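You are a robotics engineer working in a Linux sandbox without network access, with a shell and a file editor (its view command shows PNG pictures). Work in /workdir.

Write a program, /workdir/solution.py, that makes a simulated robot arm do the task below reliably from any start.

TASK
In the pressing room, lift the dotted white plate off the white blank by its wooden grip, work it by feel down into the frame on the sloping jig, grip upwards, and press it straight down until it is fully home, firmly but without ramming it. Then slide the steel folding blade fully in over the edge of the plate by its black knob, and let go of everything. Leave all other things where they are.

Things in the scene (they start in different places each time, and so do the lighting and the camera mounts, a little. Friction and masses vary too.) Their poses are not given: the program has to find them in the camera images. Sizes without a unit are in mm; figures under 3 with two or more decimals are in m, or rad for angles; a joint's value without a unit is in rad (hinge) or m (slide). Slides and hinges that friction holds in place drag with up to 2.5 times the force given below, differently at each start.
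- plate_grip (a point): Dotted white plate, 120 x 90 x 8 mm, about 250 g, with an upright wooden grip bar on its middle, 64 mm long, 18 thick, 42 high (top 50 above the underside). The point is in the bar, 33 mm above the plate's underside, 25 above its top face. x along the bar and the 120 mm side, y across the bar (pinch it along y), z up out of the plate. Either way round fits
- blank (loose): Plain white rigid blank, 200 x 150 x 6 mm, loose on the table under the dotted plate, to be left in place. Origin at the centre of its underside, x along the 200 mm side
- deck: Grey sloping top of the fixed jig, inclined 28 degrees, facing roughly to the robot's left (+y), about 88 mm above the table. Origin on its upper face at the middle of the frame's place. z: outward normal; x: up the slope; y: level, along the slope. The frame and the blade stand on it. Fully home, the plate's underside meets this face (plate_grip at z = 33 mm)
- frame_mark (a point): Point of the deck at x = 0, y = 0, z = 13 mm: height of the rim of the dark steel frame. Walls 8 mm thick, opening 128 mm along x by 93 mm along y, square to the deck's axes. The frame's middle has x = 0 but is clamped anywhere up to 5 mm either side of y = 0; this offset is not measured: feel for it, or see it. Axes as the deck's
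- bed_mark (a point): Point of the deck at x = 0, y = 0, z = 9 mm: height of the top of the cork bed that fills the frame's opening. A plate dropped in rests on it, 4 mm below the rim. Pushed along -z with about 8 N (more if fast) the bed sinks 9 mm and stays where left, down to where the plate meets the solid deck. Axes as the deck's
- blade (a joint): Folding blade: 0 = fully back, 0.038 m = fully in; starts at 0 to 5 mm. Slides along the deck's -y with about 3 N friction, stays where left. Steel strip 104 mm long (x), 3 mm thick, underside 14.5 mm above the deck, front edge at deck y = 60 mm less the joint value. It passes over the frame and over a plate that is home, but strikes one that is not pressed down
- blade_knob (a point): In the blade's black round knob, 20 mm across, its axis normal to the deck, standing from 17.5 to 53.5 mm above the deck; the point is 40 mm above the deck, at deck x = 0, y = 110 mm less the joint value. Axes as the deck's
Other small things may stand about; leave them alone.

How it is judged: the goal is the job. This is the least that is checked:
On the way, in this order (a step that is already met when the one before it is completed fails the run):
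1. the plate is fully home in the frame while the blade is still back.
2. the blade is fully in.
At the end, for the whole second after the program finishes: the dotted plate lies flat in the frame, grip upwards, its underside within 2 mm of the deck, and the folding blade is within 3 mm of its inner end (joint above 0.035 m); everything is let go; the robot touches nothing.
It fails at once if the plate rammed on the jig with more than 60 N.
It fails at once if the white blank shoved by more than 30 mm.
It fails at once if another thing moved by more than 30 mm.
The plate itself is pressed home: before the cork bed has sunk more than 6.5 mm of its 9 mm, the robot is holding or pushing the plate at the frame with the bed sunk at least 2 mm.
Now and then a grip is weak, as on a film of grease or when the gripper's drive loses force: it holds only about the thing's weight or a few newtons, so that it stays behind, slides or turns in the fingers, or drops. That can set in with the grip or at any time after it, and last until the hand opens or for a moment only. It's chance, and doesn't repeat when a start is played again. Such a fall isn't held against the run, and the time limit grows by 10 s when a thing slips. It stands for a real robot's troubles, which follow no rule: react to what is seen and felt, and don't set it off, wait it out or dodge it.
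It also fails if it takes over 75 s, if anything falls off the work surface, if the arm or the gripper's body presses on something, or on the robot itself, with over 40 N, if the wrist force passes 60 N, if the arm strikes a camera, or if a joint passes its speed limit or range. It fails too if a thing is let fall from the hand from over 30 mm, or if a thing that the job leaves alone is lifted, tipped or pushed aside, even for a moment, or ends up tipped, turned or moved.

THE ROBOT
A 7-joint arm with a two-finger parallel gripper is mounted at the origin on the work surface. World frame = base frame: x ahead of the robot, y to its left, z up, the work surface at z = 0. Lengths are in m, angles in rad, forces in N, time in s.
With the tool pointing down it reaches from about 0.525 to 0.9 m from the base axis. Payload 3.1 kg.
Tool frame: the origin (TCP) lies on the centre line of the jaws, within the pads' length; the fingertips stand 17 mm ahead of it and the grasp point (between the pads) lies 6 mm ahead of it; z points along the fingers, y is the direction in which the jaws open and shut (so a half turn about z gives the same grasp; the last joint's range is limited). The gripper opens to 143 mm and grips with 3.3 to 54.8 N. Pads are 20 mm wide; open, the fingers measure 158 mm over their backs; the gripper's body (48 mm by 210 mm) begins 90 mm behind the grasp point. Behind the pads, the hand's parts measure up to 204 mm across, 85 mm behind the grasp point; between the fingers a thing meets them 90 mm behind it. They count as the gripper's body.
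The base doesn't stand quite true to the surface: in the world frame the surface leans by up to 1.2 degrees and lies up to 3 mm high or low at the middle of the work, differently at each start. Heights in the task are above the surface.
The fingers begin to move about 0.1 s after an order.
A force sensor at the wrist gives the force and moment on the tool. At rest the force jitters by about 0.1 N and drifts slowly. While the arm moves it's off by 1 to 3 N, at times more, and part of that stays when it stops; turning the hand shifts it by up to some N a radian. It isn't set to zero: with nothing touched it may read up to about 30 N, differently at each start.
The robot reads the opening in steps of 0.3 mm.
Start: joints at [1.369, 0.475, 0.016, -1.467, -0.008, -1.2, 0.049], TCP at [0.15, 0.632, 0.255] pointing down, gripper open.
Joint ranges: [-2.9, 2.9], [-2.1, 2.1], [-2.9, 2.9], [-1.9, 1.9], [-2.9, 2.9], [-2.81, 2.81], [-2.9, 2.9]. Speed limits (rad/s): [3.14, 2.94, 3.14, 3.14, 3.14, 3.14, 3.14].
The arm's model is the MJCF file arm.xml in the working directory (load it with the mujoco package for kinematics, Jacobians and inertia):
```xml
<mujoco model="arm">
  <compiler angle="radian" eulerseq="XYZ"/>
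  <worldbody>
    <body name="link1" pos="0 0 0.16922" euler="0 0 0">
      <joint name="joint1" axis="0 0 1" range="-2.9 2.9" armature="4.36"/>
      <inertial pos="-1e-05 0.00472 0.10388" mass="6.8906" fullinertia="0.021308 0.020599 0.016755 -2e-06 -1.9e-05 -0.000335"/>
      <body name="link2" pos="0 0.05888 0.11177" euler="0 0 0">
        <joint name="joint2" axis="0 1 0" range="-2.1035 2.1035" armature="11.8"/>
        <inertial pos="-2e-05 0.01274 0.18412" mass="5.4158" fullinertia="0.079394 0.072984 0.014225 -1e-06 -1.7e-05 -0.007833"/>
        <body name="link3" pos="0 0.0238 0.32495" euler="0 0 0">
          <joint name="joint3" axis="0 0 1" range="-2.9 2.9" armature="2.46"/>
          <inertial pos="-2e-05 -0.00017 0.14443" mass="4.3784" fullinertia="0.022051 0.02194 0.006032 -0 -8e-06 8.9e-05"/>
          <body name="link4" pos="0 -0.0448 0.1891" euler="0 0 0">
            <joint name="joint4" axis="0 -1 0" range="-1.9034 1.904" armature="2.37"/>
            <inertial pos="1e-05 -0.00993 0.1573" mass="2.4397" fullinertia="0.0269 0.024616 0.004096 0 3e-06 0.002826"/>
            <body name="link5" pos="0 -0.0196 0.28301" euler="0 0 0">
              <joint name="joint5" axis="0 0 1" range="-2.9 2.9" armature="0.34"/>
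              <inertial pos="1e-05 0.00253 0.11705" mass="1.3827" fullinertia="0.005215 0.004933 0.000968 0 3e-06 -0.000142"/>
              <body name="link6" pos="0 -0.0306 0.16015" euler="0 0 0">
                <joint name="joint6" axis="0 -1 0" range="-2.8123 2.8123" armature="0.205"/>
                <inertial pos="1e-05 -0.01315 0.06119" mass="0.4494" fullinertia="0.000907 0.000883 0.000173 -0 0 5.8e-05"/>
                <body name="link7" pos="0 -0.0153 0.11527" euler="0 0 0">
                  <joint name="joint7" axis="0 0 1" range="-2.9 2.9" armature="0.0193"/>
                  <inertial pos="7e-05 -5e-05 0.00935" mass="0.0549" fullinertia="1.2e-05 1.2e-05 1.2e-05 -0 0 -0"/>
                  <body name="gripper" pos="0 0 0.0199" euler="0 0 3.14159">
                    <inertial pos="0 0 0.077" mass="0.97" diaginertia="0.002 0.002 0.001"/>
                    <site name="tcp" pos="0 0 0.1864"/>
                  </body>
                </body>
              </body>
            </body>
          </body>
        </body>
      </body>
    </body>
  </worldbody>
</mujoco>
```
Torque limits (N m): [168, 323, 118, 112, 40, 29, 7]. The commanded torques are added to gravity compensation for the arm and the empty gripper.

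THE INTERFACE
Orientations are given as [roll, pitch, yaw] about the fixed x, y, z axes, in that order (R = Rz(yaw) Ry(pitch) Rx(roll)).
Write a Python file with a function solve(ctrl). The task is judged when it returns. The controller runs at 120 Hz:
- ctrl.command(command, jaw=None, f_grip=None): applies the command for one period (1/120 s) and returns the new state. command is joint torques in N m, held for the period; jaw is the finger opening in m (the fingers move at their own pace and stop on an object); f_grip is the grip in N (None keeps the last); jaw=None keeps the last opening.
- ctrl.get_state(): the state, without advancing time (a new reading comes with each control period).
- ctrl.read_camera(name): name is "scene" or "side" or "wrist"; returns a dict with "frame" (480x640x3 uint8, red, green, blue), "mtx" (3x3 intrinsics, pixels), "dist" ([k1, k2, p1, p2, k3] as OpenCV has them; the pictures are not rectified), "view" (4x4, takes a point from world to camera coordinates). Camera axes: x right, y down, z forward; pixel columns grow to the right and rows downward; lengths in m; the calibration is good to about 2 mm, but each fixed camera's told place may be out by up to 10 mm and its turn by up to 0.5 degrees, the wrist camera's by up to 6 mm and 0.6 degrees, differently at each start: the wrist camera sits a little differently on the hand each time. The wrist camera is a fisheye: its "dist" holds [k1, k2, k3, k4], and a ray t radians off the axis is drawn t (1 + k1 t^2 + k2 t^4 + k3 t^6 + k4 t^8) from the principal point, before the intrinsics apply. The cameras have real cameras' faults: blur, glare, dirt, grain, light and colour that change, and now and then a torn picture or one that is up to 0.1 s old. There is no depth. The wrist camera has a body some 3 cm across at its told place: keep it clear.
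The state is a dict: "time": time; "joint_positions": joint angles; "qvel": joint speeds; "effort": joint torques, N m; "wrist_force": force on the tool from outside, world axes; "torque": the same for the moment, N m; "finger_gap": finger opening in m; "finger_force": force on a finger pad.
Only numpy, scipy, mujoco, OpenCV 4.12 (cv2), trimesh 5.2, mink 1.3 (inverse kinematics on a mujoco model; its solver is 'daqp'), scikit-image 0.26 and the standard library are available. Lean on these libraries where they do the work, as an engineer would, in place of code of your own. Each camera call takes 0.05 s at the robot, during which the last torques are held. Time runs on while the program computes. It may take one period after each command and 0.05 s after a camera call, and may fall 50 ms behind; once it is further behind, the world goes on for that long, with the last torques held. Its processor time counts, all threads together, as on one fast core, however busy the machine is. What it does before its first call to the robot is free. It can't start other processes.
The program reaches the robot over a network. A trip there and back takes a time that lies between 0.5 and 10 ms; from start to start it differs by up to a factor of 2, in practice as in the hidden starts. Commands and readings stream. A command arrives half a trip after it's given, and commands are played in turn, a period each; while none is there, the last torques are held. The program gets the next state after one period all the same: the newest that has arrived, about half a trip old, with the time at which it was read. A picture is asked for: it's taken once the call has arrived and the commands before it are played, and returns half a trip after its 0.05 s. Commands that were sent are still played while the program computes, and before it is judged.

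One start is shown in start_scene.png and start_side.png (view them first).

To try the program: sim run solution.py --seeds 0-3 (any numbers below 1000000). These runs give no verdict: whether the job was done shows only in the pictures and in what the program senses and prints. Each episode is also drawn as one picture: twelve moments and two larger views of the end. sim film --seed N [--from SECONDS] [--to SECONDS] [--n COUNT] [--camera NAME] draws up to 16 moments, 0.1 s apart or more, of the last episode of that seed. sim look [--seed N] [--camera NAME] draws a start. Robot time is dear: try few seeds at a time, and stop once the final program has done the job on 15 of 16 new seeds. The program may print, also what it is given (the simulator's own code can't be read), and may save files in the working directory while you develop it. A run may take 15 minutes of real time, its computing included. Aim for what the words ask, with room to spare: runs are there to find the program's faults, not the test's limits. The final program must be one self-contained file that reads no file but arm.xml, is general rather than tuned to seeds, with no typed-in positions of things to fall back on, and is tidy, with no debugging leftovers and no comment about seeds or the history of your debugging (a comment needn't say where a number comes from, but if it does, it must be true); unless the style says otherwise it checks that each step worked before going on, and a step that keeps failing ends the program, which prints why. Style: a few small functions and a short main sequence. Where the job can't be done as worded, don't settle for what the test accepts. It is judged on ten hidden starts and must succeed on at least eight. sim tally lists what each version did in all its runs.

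View /workdir/start_scene.png

View /workdir/start_side.png

```bash
cd /workdir; ls -la; cat arm.xml | head -5; sim --help; sim run --help; sim look --help; nproc
```

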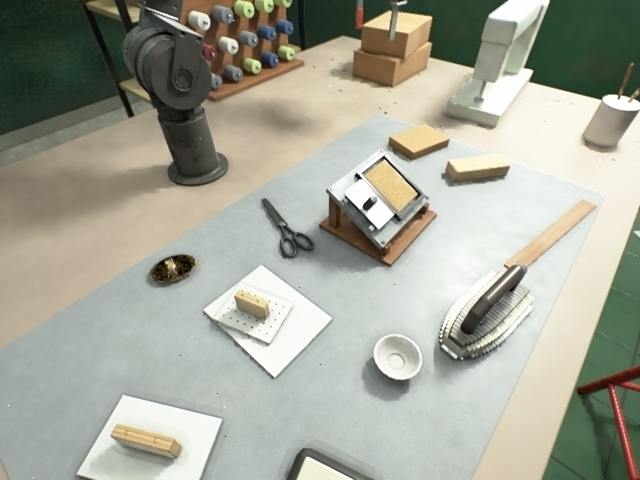

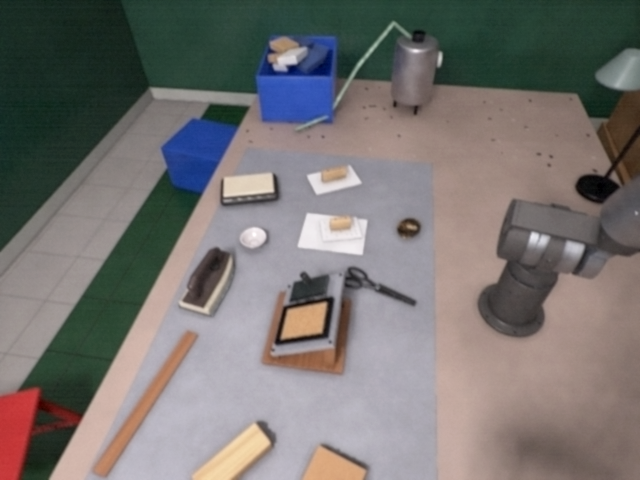

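```text
total 720
drwxr-xr-x  3 agent agent   4096 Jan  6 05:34 .
drwxr-xr-x 23 root  root    4096 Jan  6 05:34 ..
-rw-r--r--  1 agent agent   2410 Jan  1  1970 arm.xml
drwxr-xr-x  2 agent agent   4096 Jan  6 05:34 pics
-rw-r--r--  1 agent agent 368838 Jan  1  1970 start_scene.png
-rw-r--r--  1 agent agent 347066 Jan  1  1970 start_side.png
<mujoco model="arm">
  <compiler angle="radian" eulerseq="XYZ"/>
  <worldbody>
    <body name="link1" pos="0 0 0.16922" euler="0 0 0">
      <joint name="joint1" axis="0 0 1" range="-2.9 2.9" armature="4.36"/>
usage: sim [-h] {run,look,film,tally} ...

positional arguments:
  {run,look,film,tally}

options:
  -h, --help            show this help message and exit
usage: sim run [-h] [--seeds SEEDS] [--film] program

positional arguments:
  program

options:
  -h, --help     show this help message and exit
  --seeds SEEDS
  --film
usage: sim look [-h] [--seed SEED] [--camera CAMERA]

options:
  -h, --help       show this help message and exit
  --seed SEED
  --camera CAMERA
4
```

```bash
cd /workdir; for s in 1 2 3; do sim look --seed $s; done; sim look --seed 1 --camera wrist; ls pics; sim tally; python -c "import cv2,sys;print(cv2.__version__,sys.version)"; python -c "import matplotlib"
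```

```text
picture: /workdir/pics/look_1.png
picture: /workdir/pics/look_2.png
picture: /workdir/pics/look_3.png
picture: /workdir/pics/look_4.png
look_1.png
look_2.png
look_3.png
look_4.png
no runs yet
4.12.0 3.13.15 (main, Aug  5 2026, 12:25:43) [GCC 15.3.0]
Traceback (most recent call last):
  File "<string>", line 1, in <module>
    import matplotlib
ModuleNotFoundError: No module named 'matplotlib'
```

View /workdir/pics/look_1.png

View /workdir/pics/look_2.png

View /workdir/pics/look_3.png

View /workdir/pics/look_4.png

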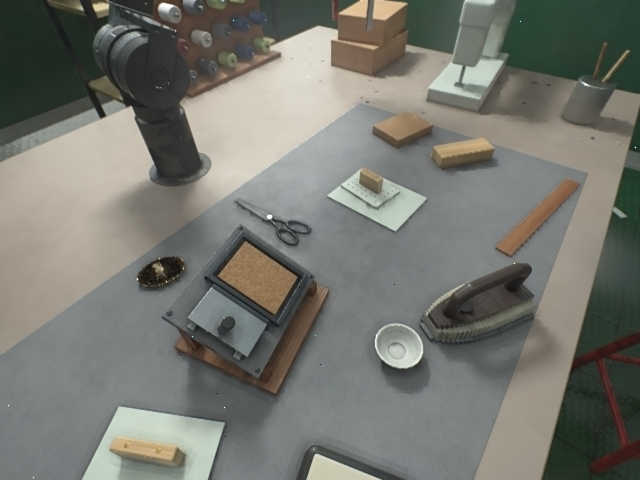

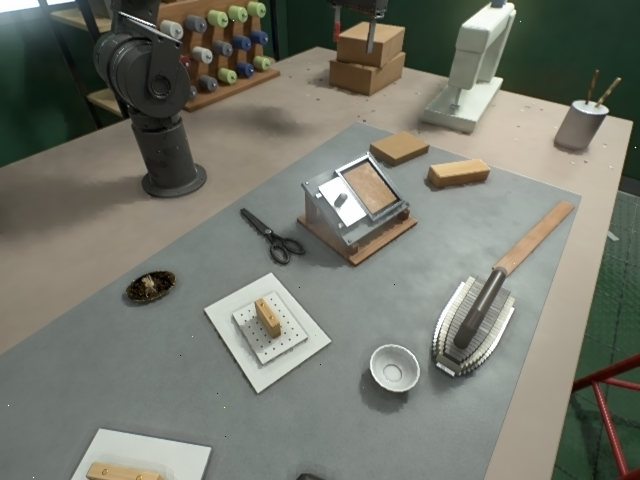

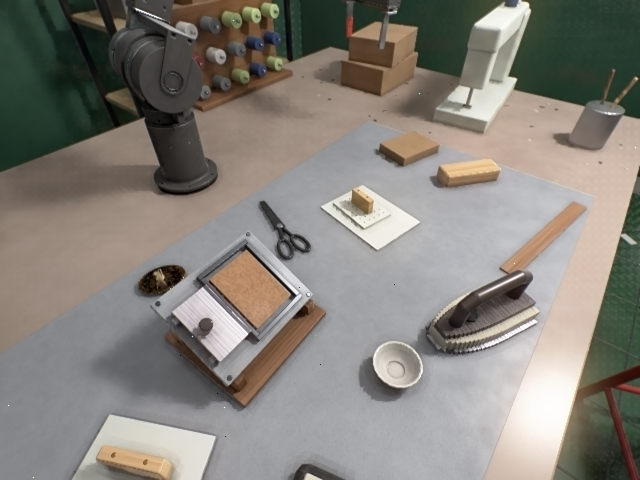

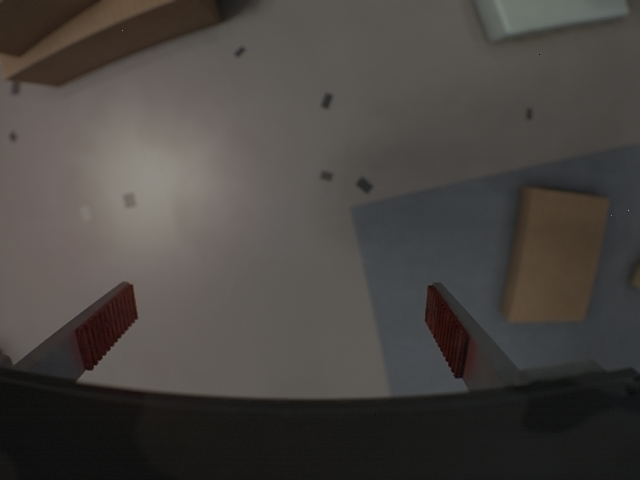

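```bash
cd /workdir; mkdir -p data; cat > grab.py <<'E'
import pickle, numpy as np, time
def solve(ctrl):
    s=ctrl.get_state(); print(s)
    d={n:ctrl.read_camera(n) for n in ("scene","side","wrist")}
    np.set_printoptions(precision=4,suppress=True)
    for n in d: print(n,{k:v for k,v in d[n].items() if k!='frame'}, np.linalg.inv(d[n]['view']))
    d['state']=ctrl.get_state(); print(d['state'])
    pickle.dump(d,open('data/grab.pkl','wb'))
E
sim run grab.py --seeds 1; ls data pics
```

```text
seed 1: ran (1.46 s)
  peaks (forces smoothed over 0.04 s; joint_speed as a share of its limit): {'wrist_N': 0.2, 'joint_speed': 0.01}
  printed:
    {'time': 0.0, 'joint_positions': array([ 1.36945552,  0.47555556,  0.01637181, -1.46767662, -0.00580659,
           -1.19989256,  0.04879314]), 'qvel': array([-0.00215295, -0.00011496,  0.00269741,  0.00208334,  0.0014967 ,
            0.00195798,  0.00109841]), 'effort': array([-7.92162033e-01, -4.04355354e+01, -1.82100614e+00,  1.46451018e+01,
           -5.92289617e-01,  8.98554917e-03,  1.36370263e-02]), 'wrist_force': array([  1.94460329, -11.85772234,  -5.4486234 ]), 'torque': array([-0.1361853 ,  0.02727681, -0.12456131]), 'finger_force': 0.0, 'finger_gap': 0.143463}
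    scene {'mtx': array([[348.6667,   0.    , 319.8333],
           [  0.    , 348.6667, 239.8333],
           [  0.    ,   0.    ,   1.    ]]), 'dist': array([0., 0., 0., 0., 0.]), 'view': array([[ 0.8003,  0.599 , -0.0256, -0.396 ],
           [ 0.4186, -0.5888, -0.6915, -0.2051],
           [-0.4293,  0.5427, -0.722 ,  0.9854],
           [ 0.    ,  0.    ,  0.    ,  1.    ]])} [[ 0.8003  0.4186 -0.4293  0.8258]
     [ 0.599  -0.5888  0.5427 -0.4183]
     [-0.0256 -0.6915 -0.722   0.5594]
     [ 0.      0.      0.      1.    ]]
    side {'mtx': array([[427.7067,   0.    , 319.5   ],
           [  0.    , 427.7067, 239.5   ],
           [  0.    ,   0.    ,   1.    ]]), 'dist': array([-0.05,  0.06,  0.  ,  0.  ,  0.  ]), 'view': array([[-0.9842, -0.1763,  0.0172,  0.4904],
           [-0.143 ,  0.7331, -0.6649,  0.1801],
           [ 0.1046, -0.6568, -0.7467,  1.1344],
           [ 0.    ,  0.    ,  0.    ,  1.    ]])} [[-0.9842 -0.143   0.1046  0.3897]
     [-0.1763  0.7331 -0.6568  0.6996]
     [ 0.0172 -0.6649 -0.7467  0.9584]
     [ 0.      0.      0.      1.    ]]
    wrist {'mtx': array([[419.3,   0. , 319.5],
           [  0. , 419. , 239.5],
           [  0. ,   0. ,   1. ]]), 'dist': array([-0.012,  0.   ,  0.   ,  0.   ]), 'view': array([[ 0.9728, -0.2315, -0.0016, -0.0159],
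           [-0.2236, -0.9414,  0.2525,  0.5962],
           [-0.0599, -0.2453, -0.9676,  0.5916],
           [ 0.    ,  0.    ,  0.    ,  1.    ]])} [[ 0.9728 -0.2236 -0.0599  0.1842]
     [-0.2315 -0.9414 -0.2453  0.7027]
     [-0.0016  0.2525 -0.9676  0.4219]
     [ 0.      0.      0.      1.    ]]
    {'time': 0.1583, 'joint_positions': array([ 1.3694,  0.4755,  0.0164, -1.4676, -0.0058, -1.1999,  0.0488]), 'qvel': array([-0.0025, -0.0021, -0.0003, -0.0017,  0.0015, -0.0017, -0.0003]), 'effort': array([ -0.715 , -40.369 ,  -1.8543,  14.6018,  -0.6122,  -0.006 ,
             0.0074]), 'wrist_force': array([  2.0017, -11.665 ,  -5.5119]), 'torque': array([-0.1406,  0.0372, -0.1214]), 'finger_force': 0.0, 'finger_gap': 0.143463}
1 run
data:
grab.pkl

pics:
look_1.png
look_2.png
look_3.png
look_4.png
```

```bash
cd /workdir; cat > t0.py <<'E'
import pickle, numpy as np, mujoco, cv2
np.set_printoptions(precision=4,suppress=True)
d=pickle.load(open('data/grab.pkl','rb'))
m=mujoco.MjModel.from_xml_path('arm.xml');D=mujoco.MjData(m)
D.qpos[:]=d['state']['joint_positions'];mujoco.mj_forward(m,D)
T=np.eye(4);T[:3,:3]=D.site_xmat[0].reshape(3,3);T[:3,3]=D.site_xpos[0]
print(T);print(np.linalg.inv(T)@np.linalg.inv(d['wrist']['view']))
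M=np.zeros((7,7));mujoco.mj_fullM(m,M,D.qM) if hasattr(D,'qM') else None;print(M, mujoco.__version__)
print(D.qfrc_bias)
c=d['scene'];V=np.linalg.inv(c['view'])
def bp(u,v,z):
    r=V[:3,:3]@np.linalg.solve(c['mtx'],[u,v,1]);return V[:3,3]+r*(z-V[2,3])/r[2]
print(bp(258,275,.097),bp(226,322,.13),bp(371,180,.05),bp(150,450,.04),bp(398,346,.03),bp(490,285,.1),bp(275,222,0))
E
python t0.py
```

```text
[[ 0.2314  0.9729 -0.0023  0.1492]
 [ 0.9729 -0.2314 -0.001   0.6322]
 [-0.0015 -0.002  -1.      0.2546]
 [ 0.      0.      0.      1.    ]]
[[-0.0001 -0.968  -0.251   0.0764]
 [ 1.     -0.0002  0.0004  0.0174]
 [-0.0004 -0.251   0.968  -0.1674]
 [ 0.      0.      0.      1.    ]]
Traceback (most recent call last):
  File "/workdir/t0.py", line 8, in <module>
    M=np.zeros((7,7));mujoco.mj_fullM(m,M,D.qM) if hasattr(D,'qM') else None;print(M, mujoco.__version__)
                      ~~~~~~~~~~~~~~~^^^^^^^^^^
TypeError: mj_fullM(): incompatible function arguments. The following argument types are supported:
    1. (m: mujoco._structs.MjModel, d: mujoco._structs.MjData, dst: typing.Annotated[numpy.typing.NDArray[numpy.float64], "[m, n]", "flags.writeable", "flags.c_contiguous"]) -> None

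Invoked with: <mujoco._structs.MjModel object at 0x7f9af3adefb0>, array([[0., 0., 0., 0., 0., 0., 0.],
       [0., 0., 0., 0., 0., 0., 0.],
       [0., 0., 0., 0., 0., 0., 0.],
       [0., 0., 0., 0., 0., 0., 0.],
       [0., 0., 0., 0., 0., 0., 0.],
       [0., 0., 0., 0., 0., 0., 0.],
       [0., 0., 0., 0., 0., 0., 0.]]), array([ 6.2377, 15.1231, -0.2598,  3.2014,  0.173 ,  1.0108,  3.0969,
        0.0104, -0.7036,  0.0011,  0.3868, -0.0327,  0.1198,  0.0349,
        0.1438,  0.2541, -0.004 ,  0.0876,  0.0241,  0.022 ,  0.0074,
        0.0203, -0.    ,  0.0004,  0.    , -0.0009,  0.    , -0.001 ])
```

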